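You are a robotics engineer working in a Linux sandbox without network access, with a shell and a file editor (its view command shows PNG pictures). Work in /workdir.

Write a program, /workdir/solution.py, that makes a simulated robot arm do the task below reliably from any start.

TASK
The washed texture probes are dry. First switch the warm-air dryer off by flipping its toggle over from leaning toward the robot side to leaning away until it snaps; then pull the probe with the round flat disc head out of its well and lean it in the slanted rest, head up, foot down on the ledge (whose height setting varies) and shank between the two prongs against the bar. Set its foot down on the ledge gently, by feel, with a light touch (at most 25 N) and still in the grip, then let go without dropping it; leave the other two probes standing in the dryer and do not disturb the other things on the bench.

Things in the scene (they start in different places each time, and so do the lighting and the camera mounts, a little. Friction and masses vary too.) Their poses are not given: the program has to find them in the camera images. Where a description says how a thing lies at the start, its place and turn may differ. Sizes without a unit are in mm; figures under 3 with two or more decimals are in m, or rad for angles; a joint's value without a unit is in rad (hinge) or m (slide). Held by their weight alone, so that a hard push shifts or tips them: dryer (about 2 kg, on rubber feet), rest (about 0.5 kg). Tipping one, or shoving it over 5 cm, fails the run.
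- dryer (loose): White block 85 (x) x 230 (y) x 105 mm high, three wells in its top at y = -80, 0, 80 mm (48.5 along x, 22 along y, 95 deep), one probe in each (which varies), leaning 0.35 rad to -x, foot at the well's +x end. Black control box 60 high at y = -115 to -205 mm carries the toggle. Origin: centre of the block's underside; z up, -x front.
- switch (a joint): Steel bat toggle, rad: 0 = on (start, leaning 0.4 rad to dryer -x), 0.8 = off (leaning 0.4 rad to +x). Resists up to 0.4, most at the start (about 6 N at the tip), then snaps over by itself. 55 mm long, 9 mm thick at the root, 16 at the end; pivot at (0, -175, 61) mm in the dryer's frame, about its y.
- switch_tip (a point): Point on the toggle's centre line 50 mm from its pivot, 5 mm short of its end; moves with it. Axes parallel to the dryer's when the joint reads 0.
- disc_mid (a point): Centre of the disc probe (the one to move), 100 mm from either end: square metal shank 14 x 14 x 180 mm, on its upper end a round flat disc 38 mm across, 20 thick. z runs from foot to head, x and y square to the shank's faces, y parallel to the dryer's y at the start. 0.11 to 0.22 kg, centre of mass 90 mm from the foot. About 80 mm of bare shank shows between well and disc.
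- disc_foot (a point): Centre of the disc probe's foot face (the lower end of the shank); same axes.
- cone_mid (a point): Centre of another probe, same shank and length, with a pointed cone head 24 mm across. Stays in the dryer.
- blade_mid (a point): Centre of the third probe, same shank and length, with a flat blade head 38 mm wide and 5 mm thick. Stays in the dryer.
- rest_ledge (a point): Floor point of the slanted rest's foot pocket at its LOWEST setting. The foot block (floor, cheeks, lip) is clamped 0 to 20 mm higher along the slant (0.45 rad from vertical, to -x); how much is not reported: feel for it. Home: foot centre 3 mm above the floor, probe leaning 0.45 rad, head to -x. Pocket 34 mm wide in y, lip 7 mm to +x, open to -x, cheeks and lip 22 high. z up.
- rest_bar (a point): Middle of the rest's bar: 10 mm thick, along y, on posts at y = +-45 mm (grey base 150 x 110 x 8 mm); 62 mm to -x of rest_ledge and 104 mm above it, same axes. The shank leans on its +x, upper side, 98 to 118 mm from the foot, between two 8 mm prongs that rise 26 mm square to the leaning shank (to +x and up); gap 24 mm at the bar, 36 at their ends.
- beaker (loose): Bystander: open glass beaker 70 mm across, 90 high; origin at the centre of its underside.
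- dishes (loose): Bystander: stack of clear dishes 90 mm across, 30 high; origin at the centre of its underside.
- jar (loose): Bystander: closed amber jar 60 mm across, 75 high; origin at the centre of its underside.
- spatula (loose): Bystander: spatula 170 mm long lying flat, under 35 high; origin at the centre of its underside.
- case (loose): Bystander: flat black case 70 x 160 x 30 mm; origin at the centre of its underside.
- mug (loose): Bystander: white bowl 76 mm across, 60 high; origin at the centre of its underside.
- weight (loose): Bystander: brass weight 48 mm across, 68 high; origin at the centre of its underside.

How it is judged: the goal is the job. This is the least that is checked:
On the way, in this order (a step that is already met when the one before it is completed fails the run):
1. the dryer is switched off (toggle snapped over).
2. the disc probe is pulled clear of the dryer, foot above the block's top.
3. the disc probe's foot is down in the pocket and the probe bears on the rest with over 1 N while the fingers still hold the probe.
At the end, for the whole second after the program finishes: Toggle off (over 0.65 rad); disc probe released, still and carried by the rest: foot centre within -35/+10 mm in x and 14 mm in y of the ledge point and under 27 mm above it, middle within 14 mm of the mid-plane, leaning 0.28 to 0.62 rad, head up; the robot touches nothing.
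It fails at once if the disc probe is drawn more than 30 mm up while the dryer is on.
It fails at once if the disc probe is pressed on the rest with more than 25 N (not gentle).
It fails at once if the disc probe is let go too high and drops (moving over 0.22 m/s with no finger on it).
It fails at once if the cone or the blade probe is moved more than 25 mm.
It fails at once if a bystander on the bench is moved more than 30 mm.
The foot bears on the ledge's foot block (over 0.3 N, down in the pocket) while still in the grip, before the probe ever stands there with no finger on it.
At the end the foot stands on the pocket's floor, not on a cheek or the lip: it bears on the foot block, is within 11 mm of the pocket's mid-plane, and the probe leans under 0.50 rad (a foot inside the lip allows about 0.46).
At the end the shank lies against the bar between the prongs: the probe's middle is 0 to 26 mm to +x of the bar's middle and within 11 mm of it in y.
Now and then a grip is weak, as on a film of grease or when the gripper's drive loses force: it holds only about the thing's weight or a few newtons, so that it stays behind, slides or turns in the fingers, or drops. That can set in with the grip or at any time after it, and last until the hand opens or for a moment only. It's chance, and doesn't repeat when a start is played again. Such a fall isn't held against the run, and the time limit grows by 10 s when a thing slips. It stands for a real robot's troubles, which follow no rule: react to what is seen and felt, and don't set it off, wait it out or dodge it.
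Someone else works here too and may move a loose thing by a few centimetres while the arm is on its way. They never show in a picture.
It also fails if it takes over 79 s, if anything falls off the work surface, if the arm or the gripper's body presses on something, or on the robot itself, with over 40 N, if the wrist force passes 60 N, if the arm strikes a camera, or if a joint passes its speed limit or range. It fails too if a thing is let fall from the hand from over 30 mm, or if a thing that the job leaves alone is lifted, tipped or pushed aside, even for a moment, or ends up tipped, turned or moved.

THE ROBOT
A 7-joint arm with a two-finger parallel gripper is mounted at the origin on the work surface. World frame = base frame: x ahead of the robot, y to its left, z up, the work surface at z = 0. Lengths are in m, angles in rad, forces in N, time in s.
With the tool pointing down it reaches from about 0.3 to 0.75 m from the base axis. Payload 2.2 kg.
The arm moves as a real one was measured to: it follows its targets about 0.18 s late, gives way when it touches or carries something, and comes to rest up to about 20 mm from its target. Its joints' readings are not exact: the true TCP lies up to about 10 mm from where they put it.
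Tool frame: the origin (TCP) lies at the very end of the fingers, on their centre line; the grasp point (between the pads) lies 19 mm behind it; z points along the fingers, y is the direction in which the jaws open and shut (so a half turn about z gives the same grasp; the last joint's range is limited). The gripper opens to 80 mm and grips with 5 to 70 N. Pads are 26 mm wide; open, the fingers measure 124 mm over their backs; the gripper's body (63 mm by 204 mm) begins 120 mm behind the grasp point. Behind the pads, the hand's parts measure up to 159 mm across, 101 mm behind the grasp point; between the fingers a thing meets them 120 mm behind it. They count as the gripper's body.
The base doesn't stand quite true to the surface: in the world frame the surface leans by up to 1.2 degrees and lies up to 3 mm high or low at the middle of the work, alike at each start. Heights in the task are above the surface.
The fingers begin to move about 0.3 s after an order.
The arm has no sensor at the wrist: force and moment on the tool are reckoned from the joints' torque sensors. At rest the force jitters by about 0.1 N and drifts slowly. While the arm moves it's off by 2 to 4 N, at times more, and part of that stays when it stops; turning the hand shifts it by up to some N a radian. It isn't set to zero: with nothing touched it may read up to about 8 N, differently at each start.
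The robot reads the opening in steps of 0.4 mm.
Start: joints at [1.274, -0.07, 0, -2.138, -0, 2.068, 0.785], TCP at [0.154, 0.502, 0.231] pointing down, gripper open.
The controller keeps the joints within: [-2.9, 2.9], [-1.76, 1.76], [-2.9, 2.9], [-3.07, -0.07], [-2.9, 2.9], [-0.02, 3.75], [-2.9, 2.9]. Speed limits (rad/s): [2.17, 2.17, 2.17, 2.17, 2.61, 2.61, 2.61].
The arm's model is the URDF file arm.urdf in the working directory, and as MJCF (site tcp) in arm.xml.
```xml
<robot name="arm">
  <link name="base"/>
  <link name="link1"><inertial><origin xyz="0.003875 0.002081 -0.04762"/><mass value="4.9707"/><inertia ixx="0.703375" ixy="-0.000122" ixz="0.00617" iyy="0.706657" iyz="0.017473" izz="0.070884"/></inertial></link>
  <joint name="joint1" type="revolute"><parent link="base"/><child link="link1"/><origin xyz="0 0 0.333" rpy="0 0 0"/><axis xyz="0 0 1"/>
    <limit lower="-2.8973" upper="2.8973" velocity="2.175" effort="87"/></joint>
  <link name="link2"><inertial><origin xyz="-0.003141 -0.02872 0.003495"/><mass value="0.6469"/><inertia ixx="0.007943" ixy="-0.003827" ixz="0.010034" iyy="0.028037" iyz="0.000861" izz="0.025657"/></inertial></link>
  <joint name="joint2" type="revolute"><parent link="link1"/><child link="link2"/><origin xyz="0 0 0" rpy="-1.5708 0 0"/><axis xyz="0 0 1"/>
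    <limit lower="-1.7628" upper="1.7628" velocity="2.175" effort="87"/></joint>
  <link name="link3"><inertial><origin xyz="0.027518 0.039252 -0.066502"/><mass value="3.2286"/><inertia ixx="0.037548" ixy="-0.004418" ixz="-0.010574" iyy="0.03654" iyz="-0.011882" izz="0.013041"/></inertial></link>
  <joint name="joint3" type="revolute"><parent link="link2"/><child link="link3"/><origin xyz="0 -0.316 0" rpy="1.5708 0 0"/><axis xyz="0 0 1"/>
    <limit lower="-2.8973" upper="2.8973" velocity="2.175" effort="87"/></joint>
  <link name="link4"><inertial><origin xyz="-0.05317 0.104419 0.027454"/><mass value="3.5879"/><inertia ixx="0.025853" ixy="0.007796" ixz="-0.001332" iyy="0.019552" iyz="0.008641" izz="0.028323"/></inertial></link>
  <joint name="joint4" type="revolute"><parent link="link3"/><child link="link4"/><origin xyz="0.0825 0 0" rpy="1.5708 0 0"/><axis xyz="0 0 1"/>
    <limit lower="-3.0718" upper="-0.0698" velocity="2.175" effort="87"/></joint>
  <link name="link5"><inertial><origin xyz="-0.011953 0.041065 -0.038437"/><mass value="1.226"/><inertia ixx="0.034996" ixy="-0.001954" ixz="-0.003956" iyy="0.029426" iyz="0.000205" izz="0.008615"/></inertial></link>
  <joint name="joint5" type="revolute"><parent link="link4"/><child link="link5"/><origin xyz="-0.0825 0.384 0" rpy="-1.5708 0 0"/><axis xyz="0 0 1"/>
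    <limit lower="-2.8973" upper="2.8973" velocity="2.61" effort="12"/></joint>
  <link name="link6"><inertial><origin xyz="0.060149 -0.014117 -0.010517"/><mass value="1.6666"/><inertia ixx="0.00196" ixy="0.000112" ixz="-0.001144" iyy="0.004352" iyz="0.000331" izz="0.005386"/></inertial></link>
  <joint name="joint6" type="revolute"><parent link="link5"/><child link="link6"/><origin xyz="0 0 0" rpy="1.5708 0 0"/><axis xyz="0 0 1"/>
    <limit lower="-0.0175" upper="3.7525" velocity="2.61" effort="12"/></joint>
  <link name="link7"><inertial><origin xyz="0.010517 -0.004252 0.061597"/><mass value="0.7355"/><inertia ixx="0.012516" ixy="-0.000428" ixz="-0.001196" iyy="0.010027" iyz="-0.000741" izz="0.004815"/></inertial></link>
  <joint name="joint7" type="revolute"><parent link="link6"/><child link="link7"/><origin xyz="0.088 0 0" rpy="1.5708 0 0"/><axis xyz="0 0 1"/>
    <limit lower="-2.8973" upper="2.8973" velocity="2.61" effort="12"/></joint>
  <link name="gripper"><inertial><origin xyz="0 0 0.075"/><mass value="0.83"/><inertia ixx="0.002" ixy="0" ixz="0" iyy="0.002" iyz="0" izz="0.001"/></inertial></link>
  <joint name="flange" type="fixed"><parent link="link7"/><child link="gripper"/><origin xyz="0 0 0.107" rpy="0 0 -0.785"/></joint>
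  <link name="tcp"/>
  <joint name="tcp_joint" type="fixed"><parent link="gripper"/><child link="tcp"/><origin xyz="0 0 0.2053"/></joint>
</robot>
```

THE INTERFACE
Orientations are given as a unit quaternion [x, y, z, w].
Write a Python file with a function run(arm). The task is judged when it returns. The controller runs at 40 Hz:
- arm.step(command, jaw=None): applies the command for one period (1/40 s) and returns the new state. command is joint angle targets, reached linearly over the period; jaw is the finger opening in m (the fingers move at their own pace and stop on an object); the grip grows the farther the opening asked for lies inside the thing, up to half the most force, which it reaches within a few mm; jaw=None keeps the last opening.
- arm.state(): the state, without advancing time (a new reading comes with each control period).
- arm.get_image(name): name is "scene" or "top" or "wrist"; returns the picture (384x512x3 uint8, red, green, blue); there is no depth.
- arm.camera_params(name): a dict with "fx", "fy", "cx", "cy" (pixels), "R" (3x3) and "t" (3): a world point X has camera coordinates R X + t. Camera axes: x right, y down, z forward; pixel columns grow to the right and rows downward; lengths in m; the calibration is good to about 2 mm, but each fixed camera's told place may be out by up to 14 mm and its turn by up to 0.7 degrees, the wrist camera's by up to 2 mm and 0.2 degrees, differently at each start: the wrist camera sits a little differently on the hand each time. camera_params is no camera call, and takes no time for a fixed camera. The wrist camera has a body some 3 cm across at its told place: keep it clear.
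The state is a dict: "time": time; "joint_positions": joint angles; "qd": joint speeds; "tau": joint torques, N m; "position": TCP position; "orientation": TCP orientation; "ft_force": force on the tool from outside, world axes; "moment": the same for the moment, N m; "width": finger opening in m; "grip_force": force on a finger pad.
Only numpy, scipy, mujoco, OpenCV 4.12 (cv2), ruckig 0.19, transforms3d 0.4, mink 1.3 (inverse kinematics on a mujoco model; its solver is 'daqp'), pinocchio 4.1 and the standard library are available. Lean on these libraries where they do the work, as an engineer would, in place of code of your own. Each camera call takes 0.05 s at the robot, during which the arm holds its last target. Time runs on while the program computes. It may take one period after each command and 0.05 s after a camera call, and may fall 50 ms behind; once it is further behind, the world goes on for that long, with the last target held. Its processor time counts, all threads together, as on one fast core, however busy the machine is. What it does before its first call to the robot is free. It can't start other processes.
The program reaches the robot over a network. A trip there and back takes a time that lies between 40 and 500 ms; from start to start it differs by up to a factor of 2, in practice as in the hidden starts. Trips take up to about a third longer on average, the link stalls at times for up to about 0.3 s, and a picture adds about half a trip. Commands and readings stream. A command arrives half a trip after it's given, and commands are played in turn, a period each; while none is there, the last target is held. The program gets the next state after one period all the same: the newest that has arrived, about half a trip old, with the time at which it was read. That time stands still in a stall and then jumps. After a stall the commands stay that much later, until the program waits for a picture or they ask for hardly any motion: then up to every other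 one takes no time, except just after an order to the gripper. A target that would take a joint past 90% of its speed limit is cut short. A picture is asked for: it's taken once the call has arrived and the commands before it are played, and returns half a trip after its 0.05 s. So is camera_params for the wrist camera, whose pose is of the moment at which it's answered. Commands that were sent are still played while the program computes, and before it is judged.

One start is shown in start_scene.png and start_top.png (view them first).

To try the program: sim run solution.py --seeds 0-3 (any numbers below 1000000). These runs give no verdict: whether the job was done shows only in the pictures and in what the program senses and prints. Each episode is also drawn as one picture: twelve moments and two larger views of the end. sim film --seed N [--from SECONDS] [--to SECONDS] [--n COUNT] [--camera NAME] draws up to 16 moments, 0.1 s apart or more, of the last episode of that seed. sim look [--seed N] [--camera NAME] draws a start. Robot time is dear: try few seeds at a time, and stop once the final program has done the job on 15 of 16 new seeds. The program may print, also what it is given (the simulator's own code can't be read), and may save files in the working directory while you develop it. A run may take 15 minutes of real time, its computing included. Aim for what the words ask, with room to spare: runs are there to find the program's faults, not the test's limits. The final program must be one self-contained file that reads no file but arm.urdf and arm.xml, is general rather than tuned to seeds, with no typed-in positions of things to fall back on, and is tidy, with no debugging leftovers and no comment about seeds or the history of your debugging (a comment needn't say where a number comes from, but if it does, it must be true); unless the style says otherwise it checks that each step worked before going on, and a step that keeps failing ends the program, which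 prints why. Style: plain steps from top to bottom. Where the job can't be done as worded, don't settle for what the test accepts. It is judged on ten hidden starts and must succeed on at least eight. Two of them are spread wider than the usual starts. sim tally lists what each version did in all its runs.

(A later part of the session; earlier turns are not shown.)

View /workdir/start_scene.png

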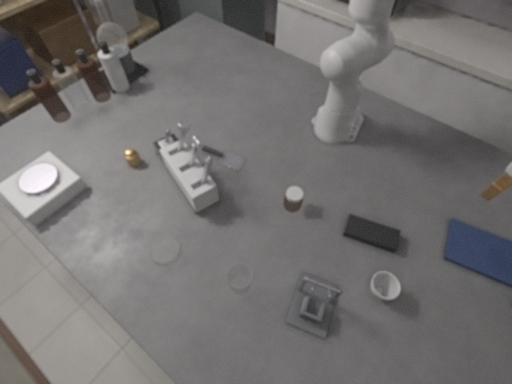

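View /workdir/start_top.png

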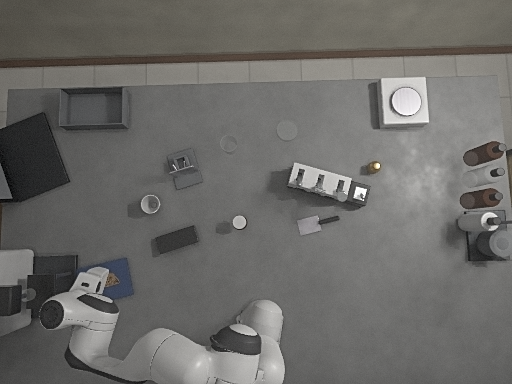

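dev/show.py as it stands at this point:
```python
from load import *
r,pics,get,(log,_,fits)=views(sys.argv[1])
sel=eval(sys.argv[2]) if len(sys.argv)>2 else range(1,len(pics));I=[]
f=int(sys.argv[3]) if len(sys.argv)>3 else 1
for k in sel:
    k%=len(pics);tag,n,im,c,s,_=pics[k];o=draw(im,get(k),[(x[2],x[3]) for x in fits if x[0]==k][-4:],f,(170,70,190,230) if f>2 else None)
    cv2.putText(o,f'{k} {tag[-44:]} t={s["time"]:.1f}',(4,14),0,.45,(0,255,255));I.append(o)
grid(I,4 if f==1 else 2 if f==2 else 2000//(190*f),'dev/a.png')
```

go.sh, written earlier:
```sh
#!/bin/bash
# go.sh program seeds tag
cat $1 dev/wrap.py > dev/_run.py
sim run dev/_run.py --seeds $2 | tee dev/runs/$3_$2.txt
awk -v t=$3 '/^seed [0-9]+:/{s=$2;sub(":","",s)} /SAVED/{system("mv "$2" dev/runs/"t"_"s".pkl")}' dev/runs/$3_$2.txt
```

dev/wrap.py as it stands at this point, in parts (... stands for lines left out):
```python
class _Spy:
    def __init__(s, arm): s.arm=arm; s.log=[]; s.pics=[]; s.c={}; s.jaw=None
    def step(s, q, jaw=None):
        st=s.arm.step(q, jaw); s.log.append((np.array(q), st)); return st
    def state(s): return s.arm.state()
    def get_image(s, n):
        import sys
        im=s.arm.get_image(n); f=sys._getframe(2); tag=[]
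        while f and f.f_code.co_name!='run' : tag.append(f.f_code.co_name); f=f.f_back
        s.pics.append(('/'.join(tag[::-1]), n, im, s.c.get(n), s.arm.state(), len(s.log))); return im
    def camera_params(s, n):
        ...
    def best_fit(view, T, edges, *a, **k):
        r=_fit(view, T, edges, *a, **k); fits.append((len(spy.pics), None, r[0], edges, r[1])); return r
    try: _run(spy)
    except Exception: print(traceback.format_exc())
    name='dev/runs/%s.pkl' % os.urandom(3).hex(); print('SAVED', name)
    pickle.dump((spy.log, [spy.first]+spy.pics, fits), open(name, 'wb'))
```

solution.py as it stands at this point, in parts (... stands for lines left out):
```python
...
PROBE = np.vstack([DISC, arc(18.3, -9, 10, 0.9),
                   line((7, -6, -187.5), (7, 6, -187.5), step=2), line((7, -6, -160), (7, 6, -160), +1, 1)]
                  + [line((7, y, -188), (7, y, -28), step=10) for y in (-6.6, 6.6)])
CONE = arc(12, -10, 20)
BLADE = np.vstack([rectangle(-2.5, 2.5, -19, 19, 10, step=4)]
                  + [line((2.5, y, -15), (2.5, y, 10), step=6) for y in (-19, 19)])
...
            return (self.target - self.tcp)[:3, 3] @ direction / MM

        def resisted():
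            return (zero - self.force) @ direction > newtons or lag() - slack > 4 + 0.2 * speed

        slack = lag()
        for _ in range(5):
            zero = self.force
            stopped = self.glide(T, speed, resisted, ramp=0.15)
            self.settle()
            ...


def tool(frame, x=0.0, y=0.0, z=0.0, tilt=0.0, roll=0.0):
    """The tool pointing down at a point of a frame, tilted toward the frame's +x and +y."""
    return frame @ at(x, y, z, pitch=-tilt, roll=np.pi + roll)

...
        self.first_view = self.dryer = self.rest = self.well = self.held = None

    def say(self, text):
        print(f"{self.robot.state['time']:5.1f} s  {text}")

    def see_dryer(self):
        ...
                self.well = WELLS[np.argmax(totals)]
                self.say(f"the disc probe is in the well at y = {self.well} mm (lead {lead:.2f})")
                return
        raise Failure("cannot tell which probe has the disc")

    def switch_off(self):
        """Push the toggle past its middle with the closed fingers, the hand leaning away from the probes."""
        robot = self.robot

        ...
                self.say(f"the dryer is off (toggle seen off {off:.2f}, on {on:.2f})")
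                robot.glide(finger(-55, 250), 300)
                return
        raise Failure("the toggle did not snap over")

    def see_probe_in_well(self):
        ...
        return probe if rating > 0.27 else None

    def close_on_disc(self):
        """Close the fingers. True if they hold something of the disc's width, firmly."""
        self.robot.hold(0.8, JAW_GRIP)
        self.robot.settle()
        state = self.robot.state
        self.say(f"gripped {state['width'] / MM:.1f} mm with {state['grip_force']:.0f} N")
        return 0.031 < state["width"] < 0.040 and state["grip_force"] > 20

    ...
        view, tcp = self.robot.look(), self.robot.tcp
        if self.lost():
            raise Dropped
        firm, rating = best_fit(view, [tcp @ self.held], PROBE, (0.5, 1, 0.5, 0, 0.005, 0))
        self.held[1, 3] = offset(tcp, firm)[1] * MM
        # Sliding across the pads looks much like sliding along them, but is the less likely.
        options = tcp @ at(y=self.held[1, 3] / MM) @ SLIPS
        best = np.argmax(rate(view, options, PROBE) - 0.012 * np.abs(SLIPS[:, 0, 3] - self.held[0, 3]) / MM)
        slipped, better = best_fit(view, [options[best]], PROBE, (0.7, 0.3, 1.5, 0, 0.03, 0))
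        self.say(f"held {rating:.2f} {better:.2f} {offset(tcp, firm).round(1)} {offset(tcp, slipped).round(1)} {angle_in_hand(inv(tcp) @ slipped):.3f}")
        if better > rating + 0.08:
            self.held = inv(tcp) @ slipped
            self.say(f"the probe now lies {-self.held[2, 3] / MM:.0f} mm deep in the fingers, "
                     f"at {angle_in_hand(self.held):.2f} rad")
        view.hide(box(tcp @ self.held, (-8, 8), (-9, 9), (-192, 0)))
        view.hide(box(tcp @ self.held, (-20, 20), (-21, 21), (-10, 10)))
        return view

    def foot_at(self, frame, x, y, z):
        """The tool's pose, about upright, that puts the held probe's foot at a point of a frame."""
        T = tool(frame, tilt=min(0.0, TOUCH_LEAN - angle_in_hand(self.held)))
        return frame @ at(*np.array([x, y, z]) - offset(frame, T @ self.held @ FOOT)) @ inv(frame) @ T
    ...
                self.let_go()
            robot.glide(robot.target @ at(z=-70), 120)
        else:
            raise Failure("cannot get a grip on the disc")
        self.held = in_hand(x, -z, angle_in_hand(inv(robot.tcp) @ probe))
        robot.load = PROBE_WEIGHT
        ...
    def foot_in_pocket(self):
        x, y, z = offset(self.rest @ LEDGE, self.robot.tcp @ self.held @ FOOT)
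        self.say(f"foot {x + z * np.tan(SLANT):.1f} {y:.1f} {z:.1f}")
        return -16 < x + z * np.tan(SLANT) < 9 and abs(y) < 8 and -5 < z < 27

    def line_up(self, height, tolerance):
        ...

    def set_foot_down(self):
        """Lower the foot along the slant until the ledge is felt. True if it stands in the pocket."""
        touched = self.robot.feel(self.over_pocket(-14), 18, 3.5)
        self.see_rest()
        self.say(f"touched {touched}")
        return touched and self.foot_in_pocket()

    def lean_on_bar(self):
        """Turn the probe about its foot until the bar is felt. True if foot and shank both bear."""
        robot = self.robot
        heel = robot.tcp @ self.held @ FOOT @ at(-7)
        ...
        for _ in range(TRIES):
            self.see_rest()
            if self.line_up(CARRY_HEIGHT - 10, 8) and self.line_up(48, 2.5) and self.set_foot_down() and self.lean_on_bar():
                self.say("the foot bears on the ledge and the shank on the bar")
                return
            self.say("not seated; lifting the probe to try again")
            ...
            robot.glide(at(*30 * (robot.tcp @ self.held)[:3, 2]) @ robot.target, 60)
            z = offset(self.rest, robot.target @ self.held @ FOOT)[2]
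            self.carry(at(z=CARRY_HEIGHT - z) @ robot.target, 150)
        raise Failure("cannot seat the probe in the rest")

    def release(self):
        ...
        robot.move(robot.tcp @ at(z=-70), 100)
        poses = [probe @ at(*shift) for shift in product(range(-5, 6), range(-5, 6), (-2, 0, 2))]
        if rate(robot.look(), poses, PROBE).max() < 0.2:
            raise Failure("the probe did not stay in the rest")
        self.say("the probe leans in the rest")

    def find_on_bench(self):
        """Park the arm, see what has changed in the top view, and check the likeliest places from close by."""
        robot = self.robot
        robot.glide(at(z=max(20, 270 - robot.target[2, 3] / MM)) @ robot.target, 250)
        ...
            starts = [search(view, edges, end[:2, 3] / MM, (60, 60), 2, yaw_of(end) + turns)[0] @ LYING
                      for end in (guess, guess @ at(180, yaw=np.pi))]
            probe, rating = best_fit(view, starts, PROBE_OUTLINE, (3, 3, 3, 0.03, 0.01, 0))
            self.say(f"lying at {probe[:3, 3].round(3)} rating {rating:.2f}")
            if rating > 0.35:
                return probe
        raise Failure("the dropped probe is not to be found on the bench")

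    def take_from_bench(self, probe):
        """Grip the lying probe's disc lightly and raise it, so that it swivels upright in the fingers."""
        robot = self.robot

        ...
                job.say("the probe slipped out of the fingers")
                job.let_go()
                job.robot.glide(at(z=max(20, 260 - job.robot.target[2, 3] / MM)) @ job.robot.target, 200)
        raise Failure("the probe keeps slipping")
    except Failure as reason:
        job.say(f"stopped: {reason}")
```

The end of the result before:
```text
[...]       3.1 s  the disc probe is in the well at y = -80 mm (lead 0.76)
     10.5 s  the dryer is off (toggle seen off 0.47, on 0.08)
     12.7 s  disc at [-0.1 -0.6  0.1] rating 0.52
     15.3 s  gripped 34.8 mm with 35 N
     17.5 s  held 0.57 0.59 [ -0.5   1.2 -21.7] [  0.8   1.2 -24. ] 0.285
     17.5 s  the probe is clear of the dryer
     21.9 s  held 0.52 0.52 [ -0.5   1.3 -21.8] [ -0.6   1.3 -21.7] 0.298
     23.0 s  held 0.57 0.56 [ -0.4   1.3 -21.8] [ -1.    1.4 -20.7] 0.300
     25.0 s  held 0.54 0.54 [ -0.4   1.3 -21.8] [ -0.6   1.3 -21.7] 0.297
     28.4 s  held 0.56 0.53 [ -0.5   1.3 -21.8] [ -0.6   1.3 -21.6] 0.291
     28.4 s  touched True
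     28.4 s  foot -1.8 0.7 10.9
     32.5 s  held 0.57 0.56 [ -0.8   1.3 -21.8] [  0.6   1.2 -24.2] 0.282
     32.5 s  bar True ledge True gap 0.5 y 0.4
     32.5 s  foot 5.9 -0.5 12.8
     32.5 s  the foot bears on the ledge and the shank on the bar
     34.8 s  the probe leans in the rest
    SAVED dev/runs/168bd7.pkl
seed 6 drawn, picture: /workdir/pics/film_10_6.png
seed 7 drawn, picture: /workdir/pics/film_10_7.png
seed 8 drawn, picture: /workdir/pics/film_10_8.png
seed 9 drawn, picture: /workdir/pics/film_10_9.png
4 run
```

```bash
cd /workdir; python3 - <<'EOF'
s=open('dev/p2.py').read()
a=s.index("        firm, rating = best_fit");b=s.index("        # Sliding across")
s=s[:a]+'''        # Even a firm grip lets the probe turn a little when it is pressed on something.
        starts = [tcp @ self.held @ at(pitch=turn) for turn in (0, -0.025, 0.025)]
        firm, rating = best_fit(view, starts, PROBE, (0.5, 1, 0.5, 0, 0.01, 0), favour=0.02)
        self.held[:3, :3], self.held[1, 3] = (inv(tcp) @ firm)[:3, :3], offset(tcp, firm)[1] * MM
'''+s[b:]
s=s.replace("{offset(tcp, firm).round(1)} {offset","{offset(tcp, firm).round(1)} {angle_in_hand(self.held):.3f} {offset")
s=s.replace("self.over_pocket(-14), 18, 3.5)","self.over_pocket(-14), 18, 2.5)")
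s=s.replace("np.tan(SLANT) < 9 and","np.tan(SLANT) < 7.5 and")
open('dev/p2.py','w').write(s)
EOF
cat dev/p1.py dev/p2.py > solution.py
cat > dev/drop.py <<'EOF'

_Robot_hold = Robot.hold
_state = dict(n=None)
class _Dropper:
    def __init__(s, arm): s.arm=arm; s.n=None
    def __getattr__(s, k): return getattr(s.arm, k)
    def step(s, q, jaw=None):
        if s.n is None and jaw == JAW_GRIP: s.n = 0
        if s.n is not None:
            s.n += 1
            if s.n == DROP_AT: jaw = DROP_JAW
            if s.n == DROP_AT + DROP_FOR: jaw = JAW_GRIP
        return s.arm.step(q, jaw)
_run0 = run
def run(arm): _run0(_Dropper(arm))
EOF
cat > dev/godrop.sh <<'EOF'
#!/bin/bash
# godrop.sh seeds step jaw duration tag
(cat solution.py; echo "DROP_AT, DROP_JAW, DROP_FOR = $2, $3, $4"; cat dev/drop.py) > dev/_drop.py
sed -i 's/^_run = run/_run = run/' dev/wrap.py
dev/go.sh dev/_drop.py $1 $5
EOF
chmod +x dev/godrop.sh; sed -i "s/while f and f.f_code.co_name!='run'/while f and f.f_code.co_name!='run'/" dev/wrap.py; dev/godrop.sh 7 150 0.044 12 d; python3 dev/show.py d_7
```

View /workdir/dev/a.png

```text
seed 7: stopped at 79.00 s: out of time (79.0 s, 3.16 s of it while the program computed)
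  peaks (forces smoothed over 0.04 s; joint_speed as a share of its limit): {'wrist_N': 9.37, 'joint_speed': 0.64}
  printed:
      0.2 s  dryer near [ 0.68 -0.05], rest near [0.55 0.24]
      2.7 s  the disc probe is in the well at y = 80 mm (lead 0.79)
      9.9 s  the dryer is off (toggle seen off 0.49, on 0.04)
     12.9 s  disc at [-0.2  1.3  0.1] rating 0.46
     15.6 s  gripped 34.8 mm with 35 N
     17.7 s  held 0.64 0.64 [ -0.   -0.  -22.2] 0.295 [ -0.9   0.  -20.3] 0.300
     17.7 s  the probe is clear of the dryer
     20.2 s  the probe slipped out of the fingers
     22.9 s  disc at [15.9 -4.6  2.5] rating 0.28
     23.9 s  disc at [ 81.8   5.7 -21.6] rating 0.33
     28.4 s  disc at [11.6  8.7  2.8] rating 0.38
     33.1 s  disc at [ 79.5  13.8 -20.3] rating 0.35
     37.6 s  disc at [ 7.9 13.9  1.6] rating 0.35
     42.2 s  disc at [-0.2 -4.9  0. ] rating 0.18
     47.0 s  lying at [0.403 0.234 0.019] rating 0.81
     50.4 s  lying at [0.403 0.235 0.019] rating 0.78
     53.3 s  jaw 38.2 38.4 0.0
     53.8 s  jaw 37.9 38.0 0.1
     54.3 s  jaw 37.6 37.7 0.5
     54.8 s  jaw 37.3 37.3 1.1
     55.3 s  jaw 37.0 37.0 1.9
     55.8 s  jaw 36.7 36.6 2.8
     56.3 s  jaw 36.4 36.6 3.8
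     60.2 s  gripped 34.8 mm with 35 N
     62.0 s  held 0.57 0.63 [ 1.8 -0.2 -9.3] 0.321 [  3.2  -0.2 -10. ] 0.317
     62.0 s  picked the probe up from the bench
     64.1 s  held 0.43 0.48 [ 1.5 -0.2 -9.5] 0.344 [  3.1  -0.2 -10.3] 0.338
     65.1 s  held 0.43 0.48 [ 1.5 -0.3 -9.5] 0.345 [  3.1  -0.3 -10.3] 0.341
     67.1 s  held 0.41 0.48 [ 1.2 -0.2 -9.6] 0.346 [ 1.2 -0.2 -6.3] 0.349
     70.7 s  held 0.41 0.54 [ 0.5 -0.1 -9.8] 0.354 [ 3.4 -0.2 -9.8] 0.372
     70.7 s  the probe now lies 10 mm deep in the fingers, at 0.37 rad
     70.7 s  touched True
     70.7 s  foot 6.9 0.1 7.7
     75.0 s  held 0.57 0.62 [ 3.3 -0.3 -9.9] 0.331 [  4.9  -0.3 -14. ] 0.290
     75.0 s  bar True ledge True gap 1.2 y -0.4
     75.0 s  foot 10.3 0.1 9.8
     75.0 s  not seated; lifting the probe to try again
     77.8 s  held 0.58 0.57 [  3.3  -0.4 -10. ] 0.327 [  3.2  -0.4 -10.1] 0.326
seed 7 drawn, picture: /workdir/pics/film_11_7.png
1 run
Traceback (most recent call last):
  File "/workdir/dev/show.py", line 2, in <module>
    r,pics,get,(log,_,fits)=views(sys.argv[1])
                            ~~~~~^^^^^^^^^^^^^
  File "/workdir/dev/load.py", line 12, in views
    d=pickle.load(open(f'dev/runs/{name}.pkl' if name[0]!='e' or '_' in name else f'dev/{name}.pkl','rb'));pics=d[1];a=Replay(pics);r=Robot(a)
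                  ~~~~^^^^^^^^^^^^^^^^^^^^^^^^^^^^^^^^^^^^^^^^^^^^^^^^^^^^^^^^^^^^^^^^^^^^^^^^^^^^^^^^^^^
FileNotFoundError: [Errno 2] No such file or directory: 'dev/runs/d_7.pkl'
```

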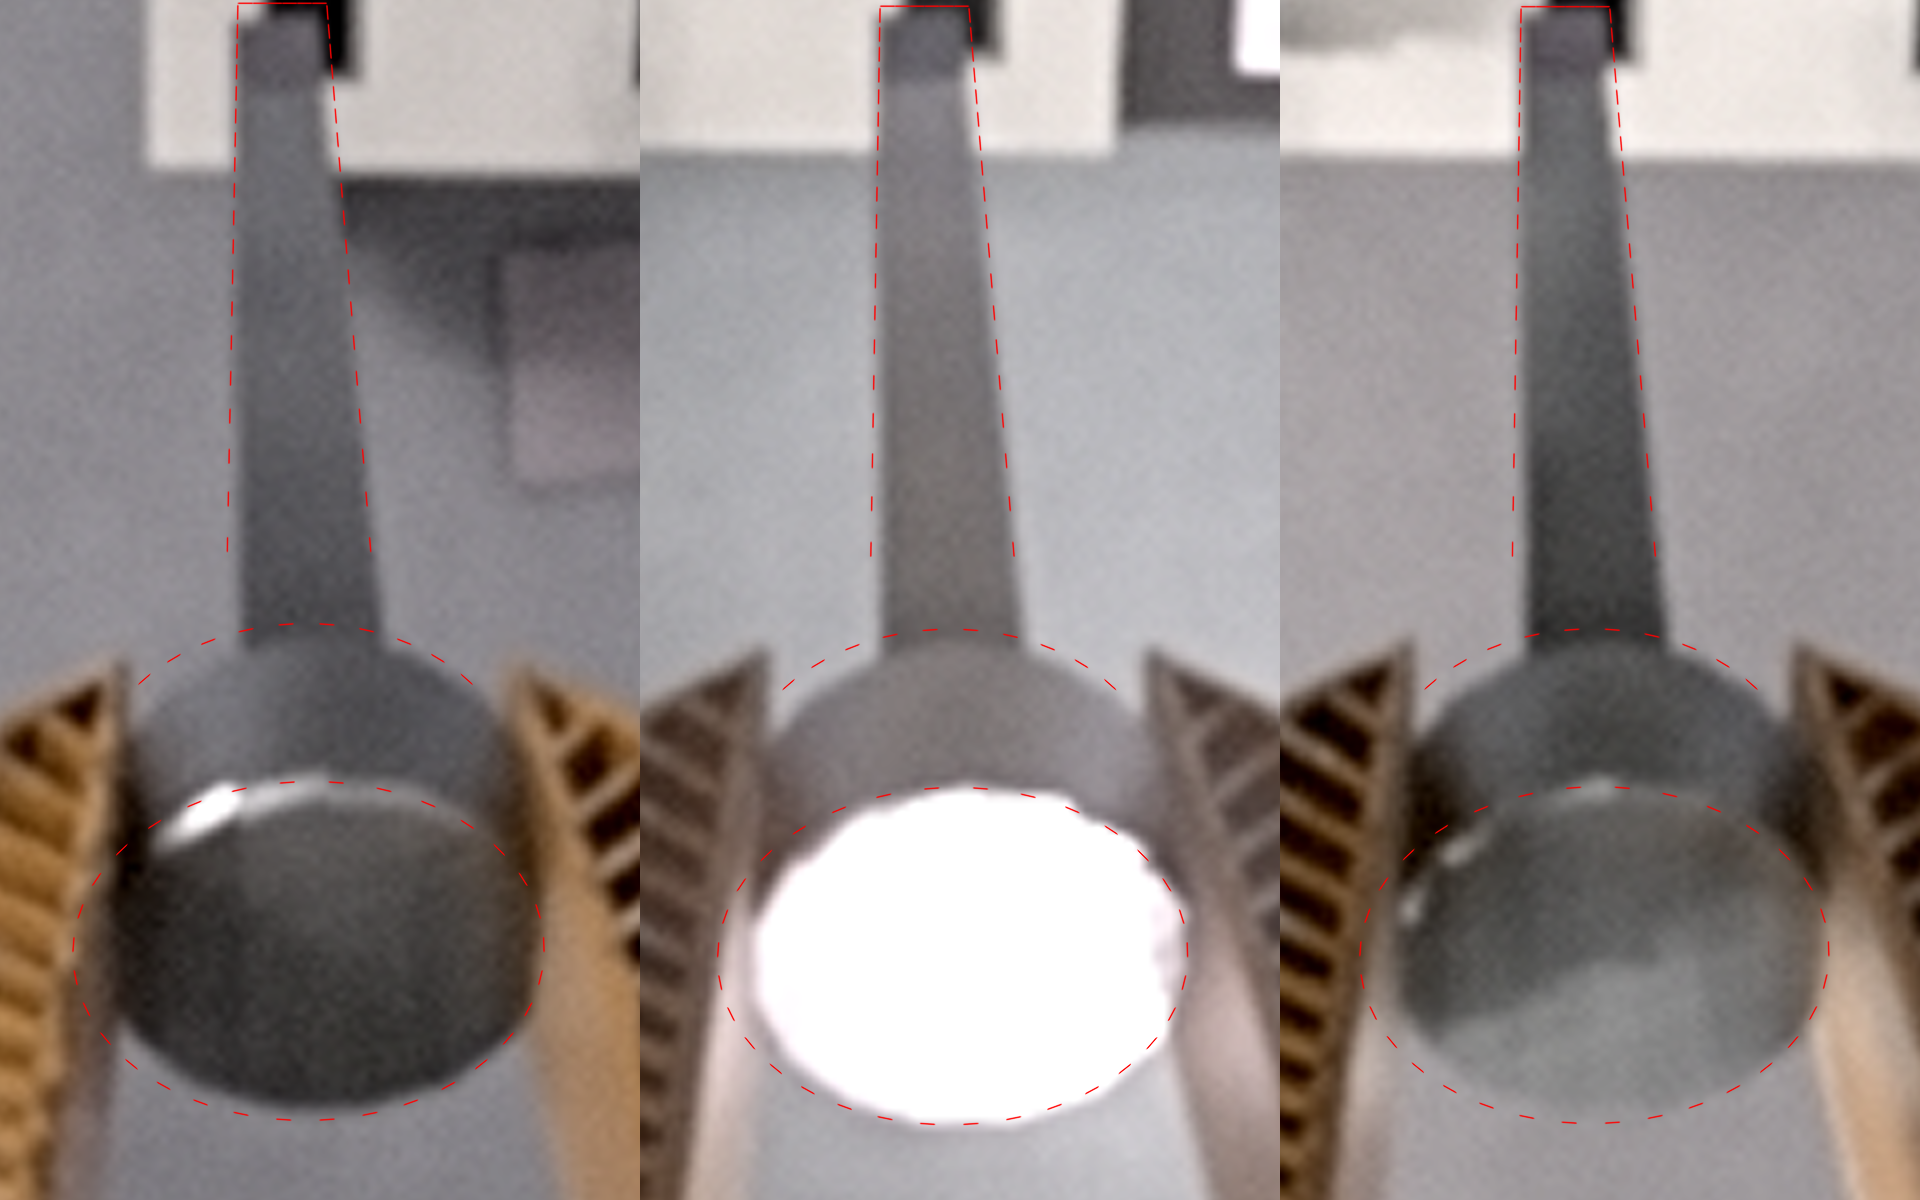

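```bash
cd /workdir; python3 - <<'EOF'
s=open('dev/p1.py').read()
s=s.replace("CONE = arc","PROBE_TOP = PROBE[PROBE[:, 2] > -85 * MM]\nCONE = arc")
s=s.replace("4 + 0.2 * speed","3 + 0.15 * speed").replace("        for _ in range(5):\n            zero","        for _ in range(12):\n            zero")
open('dev/p1.py','w').write(s)
w=open('dev/wrap.py').read()
w=w.replace("st=s.arm.step(q, jaw); s.log","st=s.arm.step(q, jaw)\n        if st['time']>(78 if 'DROP_AT' in globals() else 88): raise TimeoutError\n        s.log").replace("except Exception: print","except BaseException: print")
open('dev/wrap.py','w').write(w)
EOF
cat > dev/p2.py <<'EOF'


# ---------------------------------------------------------------- the job
TRIES = 4
JAW_PUSH, JAW_OPEN, JAW_GRIP, JAW_SWIVEL = 0.004, 0.056, 0.020, 0.0363
PROBE_WEIGHT = 1.6
CARRY_HEIGHT = 160
TOUCH_LEAN = 0.27
# The hand holds the disc at an angle to the shank, which keeps foot, pocket and bar in the camera's view.
GRIP_ANGLE = 0.3
GRIP_DEPTH = 22


def tool(frame, x=0.0, y=0.0, z=0.0, tilt=0.0, roll=0.0):
    """The tool pointing down at a point of a frame, tilted toward the frame's +x and +y."""
    return frame @ at(x, y, z, pitch=-tilt, roll=np.pi + roll)


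def in_hand(x=0.0, depth=GRIP_DEPTH, angle=GRIP_ANGLE):
    """A held probe in the tool's frame."""
    return at(x, 0, -depth, pitch=angle, roll=np.pi)


def angle_in_hand(held):
    return np.arctan2(-held[0, 2], -held[2, 2])


def in_well(foot=17.7, side=0.0):
    """A probe in the middle well: its foot that far along it, its shank on the rim, its head to the side."""
    return at(foot, 0, 12.4, pitch=-np.arctan2(foot + 16.8, 92.6), roll=-side / 190) @ inv(FOOT)


def in_rest(setting=10.0, short=0.0, side=0.0):
    """A probe in the rest: the ledge at that setting, its foot that far short of the lip, its shank on the bar."""
    foot = LEDGE @ at(-setting * np.sin(SLANT) - short, 0, setting * np.cos(SLANT) + 3)
    x, _, z = offset(foot, BAR)
    return foot @ at(pitch=np.arctan2(x, z) + np.arcsin(12 / np.hypot(x, z)), roll=-side / 190) @ inv(FOOT)


# The ways the probe may stand at the start, and the ways it may be found after a slip.
AT_START = np.array([in_well(side=side) for side in range(-8, 9)])
BACK_IN_WELL = np.array([at(yaw=turn) @ in_well(foot, side) for turn, foot, side
                         in product((0, np.pi), np.arange(-17, 18, 0.7), np.arange(-15, 16, 1.5))])
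FALLEN_IN_REST = np.array([in_rest(*way) for way in product(range(0, 21, 4), range(0, 31), range(-12, 13, 2))])
SLIPPED_IN_HAND = np.array([in_hand(*way) for way
                            in product(range(-9, 10, 2), range(0, 47, 2), np.arange(-0.2, 0.7, 0.025))])


class Thing:
    """The dryer or the rest, and where it was last seen."""

    def __init__(self, name, edges, pose):
        self.name, self.edges, self.pose = name, edges, pose

    def locate(self, view):
        """Find it again, for someone may have moved it. Returns how far it is from where it was, in mm."""
        last = at(*self.pose[:2, 3] / MM, yaw=yaw_of(self.pose))
        for reach in (60, 130):
            yaws = yaw_of(last) + np.arange(-0.24, 0.25, 0.04) * reach / 60
            found = search(view, self.edges, last[:2, 3] / MM, (reach, reach), 2, yaws)[0]
            starts = [last, found, found @ at(5), found @ at(-5)]
            pose, rating = best_fit(view, starts, self.edges, (5, 5, 1.5, 0.003, 0.003, 0.03), favour=0.03)
            if rating > 0.2:
                self.pose = pose
                return norm(offset(last, pose)[:2])
        raise Failure(f"the {self.name} is not to be seen")


class Job:
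    def __init__(self, robot):
        self.robot = robot
        self.first_view = self.dryer = self.rest = self.well = self.held = None

    def say(self, text):
        print(f"{self.robot.state['time']:5.1f} s  {text}")

    def see(self, thing):
        view = self.robot.look()
        thing.locate(view)
        return view

    # ---- finding the things and switching off

    def survey(self):
        """Find the dryer and the rest in the top view, anywhere within the arm's reach."""
        self.first_view = self.robot.look("top")
        view = copy.deepcopy(self.first_view)
        dryer = search(view, DRYER, *WORKSPACE, np.arange(-1.6, 1.61, 0.06))[0]
        view.hide(box(dryer, (-50, 50), (-215, 125), (0, 105)))
        rest = search(view, REST_AFAR, *WORKSPACE, np.arange(-1.6, 1.61, 0.08))[0]
        self.dryer, self.rest = Thing("dryer", DRYER, dryer), Thing("rest", REST, rest)
        self.say(f"dryer near {dryer[:2, 3].round(2)}, rest near {rest[:2, 3].round(2)}")

    def find_disc(self):
        """Tell the three heads apart: which order of disc, blade and cone fits the wrist view best?"""
        self.robot.hold(jaw=JAW_PUSH)
        ratings = np.zeros((3, 3))
        for x, tilt in ((-110, 0.35), (-60, 0.1), (-90, 0.2)):
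            self.robot.move(tool(self.dryer.pose, x, -10, 270, tilt), 500, straight=False)
            view = self.see(self.dryer)
            for k, well in enumerate(WELLS):
                poses = [self.dryer.pose @ at(dx, well) @ AT_START for dx in range(-2, 3)]
                ratings[:, k] += [rate(view, poses, head).max() for head in (DISC, BLADE, CONE)]
            totals = [max(ratings[(0, 1, 2), order].sum() for order in permutations(range(3)) if order[0] == k)
                      for k in range(3)]
            lead = max(totals) - np.median(totals)
            if lead > 0.3:
                self.well = at(y=WELLS[np.argmax(totals)])
                self.say(f"the disc probe is in the well at y = {WELLS[np.argmax(totals)]} mm (lead {lead:.2f})")
                return
        raise Failure("cannot tell which probe has the disc")

    def switch_off(self):
        """Push the toggle past its middle with the closed fingers, the hand leaning away from the probes."""
        robot, dryer = self.robot, self.dryer

        def finger(x, z):
            return tool(dryer.pose, x, -170 - 0.2 * (z - 82), z, tilt=0.12, roll=0.25)

        def is_at(T):
            return norm(offset(T, robot.tcp)) < 6

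        robot.glide(finger(-55, 245), 300)
        robot.move(finger(-50, 135), 250, robot.bump(12))
        self.see(dryer)
        for _ in range(TRIES):
            if not is_at(finger(-50, 135)):
                robot.move(finger(-50, 135))
            robot.move(finger(-46, 82), 100, robot.bump())
            self.see(dryer)
            if is_at(finger(-46, 82)):
                blocked = robot.bump(16)
                robot.glide(finger(14, 82), 30, lambda: offset(dryer.pose, robot.tcp)[0] > -12 or blocked(), ramp=0.2)
                robot.move(finger(-50, 135))
            else:
                robot.move(at(z=55) @ robot.target)
            view = self.see(dryer)
            ends = [dryer.pose @ at(0, -175, 61, pitch=lean) @ at(z=47, pitch=-lean) for lean in (-0.4, 0.4)]
            on, off = (best_fit(view, [end], TOGGLE_END, (1, 1, 0, 0, 0, 0))[1] for end in ends)
            if off > max(on + 0.08, 0.2):
                self.say(f"the dryer is off (toggle rated {off:.2f} off, {on:.2f} on)")
                robot.glide(finger(-55, 250), 300)
                return
        raise Failure("the toggle did not snap over")

    # ---- holding the probe

    @property
    def probe(self):
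        return self.robot.tcp @ self.held

    def close_on_disc(self):
        """Close the fingers. True if they hold something of the disc's width, firmly."""
        self.robot.hold(0.65, JAW_GRIP)
        self.robot.settle()
        state = self.robot.state
        self.say(f"gripped {state['width'] / MM:.1f} mm with {state['grip_force']:.0f} N")
        return 0.031 < state["width"] < 0.040 and state["grip_force"] > 20

    def let_go(self):
        self.robot.load = 0.0
        self.robot.hold(0.7, JAW_OPEN)

    def lost(self):
        return self.robot.state["width"] < 0.030

    def carry(self, T, speed, until=lambda: False, straight=True, stop=True):
        """Move with the probe in hand. True if until() cut the motion short."""
        go = self.robot.move if stop else self.robot.glide
        stopped = go(T, speed, lambda: self.lost() or until(), straight=straight)
        if self.lost():
            raise Dropped
        return stopped

    def see_held(self, favour=0.08):
        """Look how the probe lies in the fingers now. Returns the view with the probe hidden."""
        view, tcp = self.robot.look(), self.robot.tcp
        if self.lost():
            raise Dropped
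        # Even a firm grip lets the probe turn a little when it is pressed on something.
        starts = [self.probe @ at(pitch=turn) for turn in (0, -0.025, 0.025)]
        firm, rating = best_fit(view, starts, PROBE, (0.5, 1, 0.5, 0, 0.01, 0), favour=0.02)
        self.held[:3, :3], self.held[1, 3] = (inv(tcp) @ firm)[:3, :3], offset(tcp, firm)[1] * MM
        # Sliding across the pads looks much like sliding along them, but is the less likely.
        ways = tcp @ at(y=self.held[1, 3] / MM) @ SLIPPED_IN_HAND
        across = np.abs(SLIPPED_IN_HAND[:, 0, 3] - self.held[0, 3]) / MM
        start = ways[np.argmax(rate(view, ways, PROBE[::2]) - 0.012 * across)]
        slipped, better = best_fit(view, [start], PROBE, (0.7, 0.3, 1.5, 0, 0.03, 0))
        self.say(f"held {rating:.2f} {better:.2f} {offset(tcp, firm).round(1)} {angle_in_hand(self.held):.3f} {offset(tcp, slipped).round(1)} {angle_in_hand(inv(tcp) @ slipped):.3f}")  # DEV
        if better > rating + favour:
            self.held = inv(tcp) @ slipped
            self.say(f"the disc now lies {-self.held[2, 3] / MM:.0f} mm deep in the fingers, "
                     f"at {angle_in_hand(self.held):.2f} rad")
        view.hide(box(self.probe, (-8, 8), (-9, 9), (-192, 0)))
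        view.hide(box(self.probe, (-20, 20), (-21, 21), (-10, 10)))
        return view

    def foot_at(self, frame, x, y, z):
        """The tool's pose, about upright, that puts the held probe's foot at a point of a frame."""
        upright = tool(np.eye(4), tilt=min(0.0, TOUCH_LEAN - angle_in_hand(self.held)))
        return frame @ at(*np.array([x, y, z]) - (upright @ self.held @ FOOT)[:3, 3] / MM) @ upright

    # ---- taking the probe

    def grip_standing(self, holder, likeliest, ways, least_rating):
        """Grip the disc of a probe that stands in the holder in one of these ways. False if none is seen."""
        robot, standing = self.robot, likeliest

        def grasp(back=0.0):
            return holder.pose @ standing @ inv(in_hand()) @ at(z=-back)

        robot.hold(jaw=JAW_OPEN)
        for _ in range(2 * TRIES):
            robot.move(grasp(70), 250, straight=False)
            view = self.see(holder)
            starts = holder.pose @ np.array([standing, ways[rate(view, holder.pose @ ways, PROBE_TOP).argmax()]])
            probe, rating = best_fit(view, starts, PROBE_TOP, (1.5, 1.5, 1, 0, 0, 0), favour=0.05)
            standing = inv(holder.pose) @ probe
            self.say(f"disc at {offset(likeliest, standing).round(1)} rating {rating:.2f}")  # DEV
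            if rating < least_rating:
                return False
            if norm(offset(grasp(70), robot.tcp)) > 7:
                continue
            robot.move(grasp(), 80, robot.bump())
            self.see(holder)
            if norm(offset(grasp(), robot.tcp)) < 5:
                held = inv(robot.tcp) @ holder.pose @ standing
                if self.close_on_disc():
                    self.held = in_hand(held[0, 3] / MM, -held[2, 3] / MM, angle_in_hand(held))
                    robot.load = PROBE_WEIGHT
                    return True
                self.let_go()
            robot.glide(robot.target @ at(z=-70), 120)
        raise Failure("cannot get a grip on the disc")

    def draw_out(self):
        """Pull the probe out of its well, a little steeper than it leans so that it comes off the rim."""
        self.carry(at(*135 * (0.85 * self.probe[:3, 2] + [0, 0, 0.15])) @ self.robot.target, 110, self.robot.bump(15))
        self.see_held()
        if offset(self.dryer.pose, self.probe @ FOOT)[2] < 107:
            raise Failure("the probe is stuck in its well")
        self.say("the probe is clear of the dryer")

    def pass_other_probes(self):
        """Out in front of the other two probes, and along to the dryer's end on the rest's side."""
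        dryer = self.dryer.pose
        x, z = offset(dryer, self.probe)[0], offset(dryer, self.probe @ FOOT)[2]
        self.carry(at(*dryer[:3, :3] @ [-145 - x, 0, CARRY_HEIGHT - z]) @ self.robot.target, 150, stop=False)
        end = 150 * np.sign(offset(dryer, self.rest.pose)[1])
        self.carry(self.foot_at(dryer, -95, end, CARRY_HEIGHT), 250, straight=False, stop=False)

    # ---- seating the probe

    def over_pocket(self, height):
        """The foot that high over the lowest ledge; the last 50 mm run along the slant, a little short of the lip."""
        return self.foot_at(self.rest.pose @ LEDGE, -5 - min(height, 50) * np.tan(SLANT), 0, height + 2)

    def line_up(self):
        """By sight, bring the foot to just above the pocket. False if that has to start over."""
        robot = self.robot
        for _ in range(TRIES):
            self.carry(self.over_pocket(CARRY_HEIGHT - 10), 250, straight=False)
            self.rest.locate(self.see_held())
            if norm(offset(self.over_pocket(CARRY_HEIGHT - 10), robot.tcp)) < 14:
                break
        for _ in range(TRIES):
            blocked = self.carry(self.over_pocket(48), 100, robot.bump())
            self.rest.locate(self.see_held())
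            miss = norm(offset(self.over_pocket(48), robot.tcp))
            if miss < 2.5 or miss > 8 or blocked:
                break
        return miss < 4

    def still_in_pocket(self):
        """Look: has the rest stayed put, and is the foot between the cheeks at a ledge's height?"""
        shift = self.rest.locate(self.see_held())
        x, y, z = offset(self.rest.pose @ LEDGE, self.probe @ FOOT)
        self.say(f"foot {x + z * np.tan(SLANT):.1f} {y:.1f} {z:.1f} shift {shift:.1f}")  # DEV
        return shift < 5 and abs(x + z * np.tan(SLANT)) < 16 and abs(y) < 8 and -6 < z < 28

    def press_down(self, T, speed, newtons):
        """Feel for the ledge. True if the foot bears on it, even if a weak grip lets the probe slide up."""
        depth = -self.held[2, 3] / MM
        felt = self.robot.feel(T, speed, newtons)
        self.say(f"felt {felt}")  # DEV
        return self.still_in_pocket() and (felt or -self.held[2, 3] / MM > depth + 4)

    def set_foot_down(self):
        return self.press_down(self.over_pocket(-14), 18, 2.5)

    def lean_on_bar(self):
        """Turn the probe about its foot until the bar is felt. True if foot and shank both bear."""
        robot = self.robot
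        heel = self.probe @ FOOT @ at(-7)
        x, _, lever = offset(heel, self.rest.pose @ BAR)
        upright = at(z=-3) @ robot.tcp

        def leaning(beyond_bar):
            return heel @ at(pitch=(x + 5 - beyond_bar) / lever) @ inv(heel) @ upright

        robot.load = 0.0
        robot.glide(leaning(-4), 40)
        robot.settle()
        felt = robot.feel(leaning(10), 15, 1.5)
        bears = self.press_down(at(*-12 * self.probe[:3, 2]) @ robot.target, 15, 1.5)
        x, y, _ = offset(self.probe, self.rest.pose @ BAR)
        gap = -x - 12
        self.say(f"bar {felt} gap {gap:.1f} y {y:.1f}")  # DEV
        return bears and gap < (6 if felt else 3) and abs(y) < 7

    def lift_from_rest(self):
        self.robot.load = PROBE_WEIGHT
        self.carry(at(*30 * (0.7 * self.probe[:3, 2] + [0, 0, 0.3])) @ self.robot.target, 80, stop=False)
        height = offset(self.rest.pose, self.robot.target @ self.held @ FOOT)[2]
        self.carry(at(z=CARRY_HEIGHT - height) @ self.robot.target, 150, stop=False)

    def seat_in_rest(self):
        for _ in range(TRIES):
            if self.line_up() and self.set_foot_down() and self.lean_on_bar():
                self.say("the foot bears on the ledge and the shank on the bar")
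                return
            self.say("not seated; lifting the probe to try again")
            self.lift_from_rest()
        raise Failure("cannot seat the probe in the rest")

    def release(self):
        probe = self.probe
        self.let_go()
        self.robot.move(self.robot.tcp @ at(z=-70), 100)
        poses = [probe @ at(*shift) for shift in product(range(-6, 7), range(-6, 7), (-3, 0, 3))]
        rating = rate(self.robot.look(), poses, PROBE).max()
        if rating < 0.22:
            raise Failure("the probe did not stay in the rest")
        self.say(f"done: the probe leans in the rest (rated {rating:.2f})")

    # ---- after a slip

    def find_on_bench(self):
        """Park the arm, see what has changed in the top view, and check the likeliest places from close by."""
        robot, edges = self.robot, moved(LYING, PROBE_OUTLINE)
        robot.follow([robot.goal, robot.parked], 1.6)
        robot.settle()
        change = robot.look("top")
        change.grey -= self.first_view.grey
        for _ in range(3):
            guess = search(change, edges, *WORKSPACE, np.arange(-np.pi, np.pi, 0.05))[0]
            change.hide(box(guess, (-10, 190), (-15, 15), (10,)))
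            x, y, _ = offset(np.eye(4), guess @ at(90))
            robot.move(tool(at(x, y, yaw=np.arctan2(y, x)), -50, 0, 260), 500, straight=False)
            view = robot.look()
            starts = [search(view, edges, end[:2, 3] / MM, (60, 60), 2, yaw_of(end) + np.arange(-0.15, 0.16, 0.025))[0]
                      for end in (guess, guess @ at(180, yaw=np.pi))]
            probe, rating = best_fit(view, np.array(starts) @ LYING, PROBE_OUTLINE, (3, 3, 3, 0.03, 0.01, 0))
            self.say(f"lying at {probe[:3, 3].round(3)} rating {rating:.2f}")  # DEV
            if rating > 0.4:
                return probe
        raise Failure("the dropped probe is not to be found on the bench")

    def take_from_bench(self, probe):
        """Grip the lying probe's disc lightly and raise it, so that it swivels upright in the fingers."""
        robot = self.robot

        def disc():
            """At the disc's centre, level, with x toward the foot."""
            return at(*probe[:3, 3] / MM, yaw=np.arctan2(-probe[1, 2], -probe[0, 2]))

        for well in WELLS:
            x, y, _ = offset(disc(), self.dryer.pose @ at(y=well) @ in_well())
            if at(y=well)[1, 3] != self.well[1, 3] and -55 < x < 45 and abs(y) < 115:
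                raise Failure("the dropped probe lies too close to the other probes")
        robot.move(tool(disc(), -5, 0, 240), 400, straight=False)
        robot.move(tool(disc(), -5, 0, 70), 200, robot.bump())
        view = robot.look()
        poses = [probe @ at(0, y, z, roll=turn) for y, z, turn in product(range(-6, 7), range(-6, 7), (-0.03, 0, 0.03))]
        start = poses[rate(view, poses, PROBE_OUTLINE).argmax()]
        probe = refine(view, start, PROBE_OUTLINE, (3, 2, 2, 0.02, 0.01, 0))
        robot.move(tool(disc(), -5, 0, -16), 80, robot.bump())
        robot.hold(0.8, JAW_SWIVEL)
        self.say(f"light grip {robot.state['grip_force']:.1f} at {probe[:3, 3].round(3)}")  # DEV
        # The foot stays on the bench while the head swings up over it and the hand turns to meet the shank.
        foot, waypoints = disc() @ at(190, 0, -12), [robot.goal]
        for part in np.linspace(0.2, 1, 5):
            head = foot @ at(pitch=0.7 * part - 1.5) @ inv(FOOT)
            waypoints.append(robot.solve(head @ inv(in_hand(5, 16, 1.5 + (GRIP_ANGLE - 1.5) * part)), waypoints[-1]))
        robot.follow(waypoints, 2.2)
        if not self.close_on_disc():
            raise Dropped
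        self.held, robot.load = in_hand(3, 11), PROBE_WEIGHT
        self.carry(at(z=CARRY_HEIGHT) @ robot.target, 150)
        self.see_held(favour=0)
        self.say("picked the probe up from the bench")

    def take_again(self):
        """Look for a slipped probe in its well or in the rest, if the hand is over one, else on the bench."""
        robot = self.robot
        where = self.probe @ FOOT
        self.let_go()
        robot.glide(at(z=max(30, 260 - robot.target[2, 3] / MM)) @ robot.target, 250)
        if norm(offset(self.dryer.pose @ self.well, where)[:2]) < 70:
            if self.grip_standing(self.dryer, self.well @ in_well(), self.well @ BACK_IN_WELL, 0.36):
                self.draw_out()
                self.pass_other_probes()
                return
        elif norm(offset(self.rest.pose @ LEDGE, where)[:2]) < 70:
            if self.grip_standing(self.rest, in_rest(), FALLEN_IN_REST, 0.36):
                self.see_held(favour=0)
                self.lift_from_rest()
                return
        robot.glide(at(z=30) @ robot.target, 250)
        self.take_from_bench(self.find_on_bench())

    def take(self):
        if not self.grip_standing(self.dryer, self.well @ in_well(), self.well @ AT_START, 0.2):
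            raise Failure("the disc is not where it was seen")
        self.draw_out()
        self.pass_other_probes()


def run(arm):
    job = Job(Robot(arm))
    try:
        job.survey()
        job.find_disc()
        job.switch_off()
        for attempt in range(TRIES):
            try:
                job.take_again() if attempt else job.take()
                job.seat_in_rest()
                job.release()
                return
            except Dropped:
                job.say("the probe slipped out of the fingers")
        raise Failure("the probe keeps slipping")
    except Failure as reason:
        job.say(f"stopped: {reason}")
EOF
sed -i 's/^TRIES = 4/TRIES = 4\nWORKSPACE = (530, 0), (300, 540), 4  # searched in the top view: middle, half sizes and cell/' dev/p2.py
cat dev/p1.py dev/p2.py > solution.py; python3 -c "
import time;t=time.time()
import solution as s;print(time.time()-t, s.offset(s.in_rest(0),s.BAR), s.offset(s.in_rest(20,20),s.BAR))"; dev/godrop.sh 10 70 0.044 12 e;  dev/godrop.sh 11 345 0.044 12 e
```

```text
1.2188136577606201 [-12.           0.         -72.09749791] [ -12.            0.         -101.38594012]
seed 10: ran (51.79 s, 1.71 s of it while the program computed)
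  peaks (forces smoothed over 0.04 s; joint_speed as a share of its limit): {'wrist_N': 10.68, 'joint_speed': 0.6}
  printed:
      0.2 s  dryer near [ 0.62 -0.16], rest near [0.6  0.19]
      2.9 s  the disc probe is in the well at y = 0 mm (lead 0.92)
     10.4 s  the dryer is off (toggle rated 0.38 off, -0.02 on)
     12.9 s  disc at [ 0.8  0.9 -0.1] rating 0.69
     15.6 s  gripped 34.8 mm with 35 N
     17.4 s  the probe slipped out of the fingers
     19.9 s  disc at [ 66.1   0.9 -11.9] rating 0.23
     25.5 s  lying at [ 0.385 -0.048  0.019] rating 0.84
     30.5 s  light grip 3.9 at [ 0.385 -0.047  0.018]
     33.7 s  gripped 34.8 mm with 35 N
     35.8 s  held 0.66 0.66 [  3.5  -0.9 -10.9] 0.318 [  3.2  -0.9 -10.1] 0.322
     35.8 s  the disc now lies 10 mm deep in the fingers, at 0.32 rad
     35.8 s  picked the probe up from the bench
     38.0 s  held 0.53 0.53 [  3.4  -0.8 -10.2] 0.336 [  3.2  -0.8 -10. ] 0.340
     40.0 s  held 0.49 0.51 [  3.3  -0.8 -10.2] 0.339 [  4.5  -0.9 -12.7] 0.332
     43.8 s  felt True
     43.9 s  held 0.52 0.52 [  3.3  -0.9 -10.2] 0.340 [  3.2  -0.9 -10.2] 0.340
     43.9 s  foot -1.1 -0.1 2.3 shift 0.3
     47.9 s  felt True
     48.1 s  held 0.57 0.57 [  3.   -0.9 -10.1] 0.315 [  5.1  -1.  -13.8] 0.300
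     48.1 s  foot 3.0 -0.1 3.8 shift 0.2
     48.1 s  bar True gap -1.5 y 0.2
     48.1 s  the foot bears on the ledge and the shank on the bar
     50.5 s  done: the probe leans in the rest (rated 0.49)
    SAVED dev/runs/045a14.pkl
seed 10 drawn, picture: /workdir/pics/film_12_10.png
1 run
seed 11: ran (46.87 s, 2.32 s of it while the program computed)
  peaks (forces smoothed over 0.04 s; joint_speed as a share of its limit): {'wrist_N': 9.51, 'joint_speed': 0.59}
  printed:
      0.2 s  dryer near [ 0.43 -0.23], rest near [0.55 0.18]
      3.5 s  the disc probe is in the well at y = 80 mm (lead 0.53)
     10.5 s  the dryer is off (toggle rated 0.46 off, 0.08 on)
     13.3 s  disc at [ 1.2  0.7 -0.6] rating 0.66
     15.8 s  gripped 34.8 mm with 35 N
     17.7 s  held 0.54 0.56 [ -0.4   0.9 -22.1] 0.290 [ -0.8   0.9 -21.6] 0.355
     17.7 s  the probe is clear of the dryer
     21.2 s  held 0.54 0.53 [ -0.6   1.  -22.2] 0.290 [ -1.5   1.1 -20.6] 0.256
     22.2 s  held 0.47 0.49 [ -0.6   1.1 -22.2] 0.287 [ -3.3   1.3 -17.2] 0.239
     24.1 s  held 0.51 0.50 [ -0.5   1.  -22.1] 0.289 [ -3.    1.2 -16.8] 0.302
     25.9 s  felt True
     26.0 s  held 0.32 0.51 [ -0.5   1.  -22.2] 0.251 [-1.2  1.1 -1.3] 0.241
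     26.0 s  the disc now lies 1 mm deep in the fingers, at 0.24 rad
     26.0 s  foot -19.0 0.7 12.4 shift 0.5
     26.0 s  not seated; lifting the probe to try again
     28.9 s  held 0.48 0.51 [-1.1  1.  -1.2] 0.257 [-1.3  1.1 -1.4] 0.209
     30.9 s  held 0.54 0.55 [-1.5  1.2 -1.2] 0.217 [-1.8  1.2 -0.3] 0.211
     30.9 s  not seated; lifting the probe to try again
     33.5 s  held 0.47 0.48 [-1.5  1.1 -1.2] 0.207 [-1.4  1.1 -1.4] 0.198
     35.4 s  held 0.50 0.49 [-1.4  1.2 -1.2] 0.211 [-1.7  1.2 -0.2] 0.212
     38.5 s  felt True
     38.6 s  held 0.51 0.51 [-1.5  1.2 -1.3] 0.203 [-1.4  1.2 -1.6] 0.202
     38.6 s  foot -3.6 -0.2 12.3 shift 0.0
     43.1 s  felt True
     43.2 s  held 0.50 0.52 [-1.3  1.4 -1.2] 0.197 [-1.   1.6 -3.7] 0.151
     43.2 s  foot -0.7 -2.3 13.1 shift 4.9
     43.2 s  bar True gap -3.3 y 2.0
     43.2 s  the foot bears on the ledge and the shank on the bar
     45.5 s  done: the probe leans in the rest (rated 0.68)
    SAVED dev/runs/2e21b9.pkl
seed 11 drawn, picture: /workdir/pics/film_13_11.png
1 run
```

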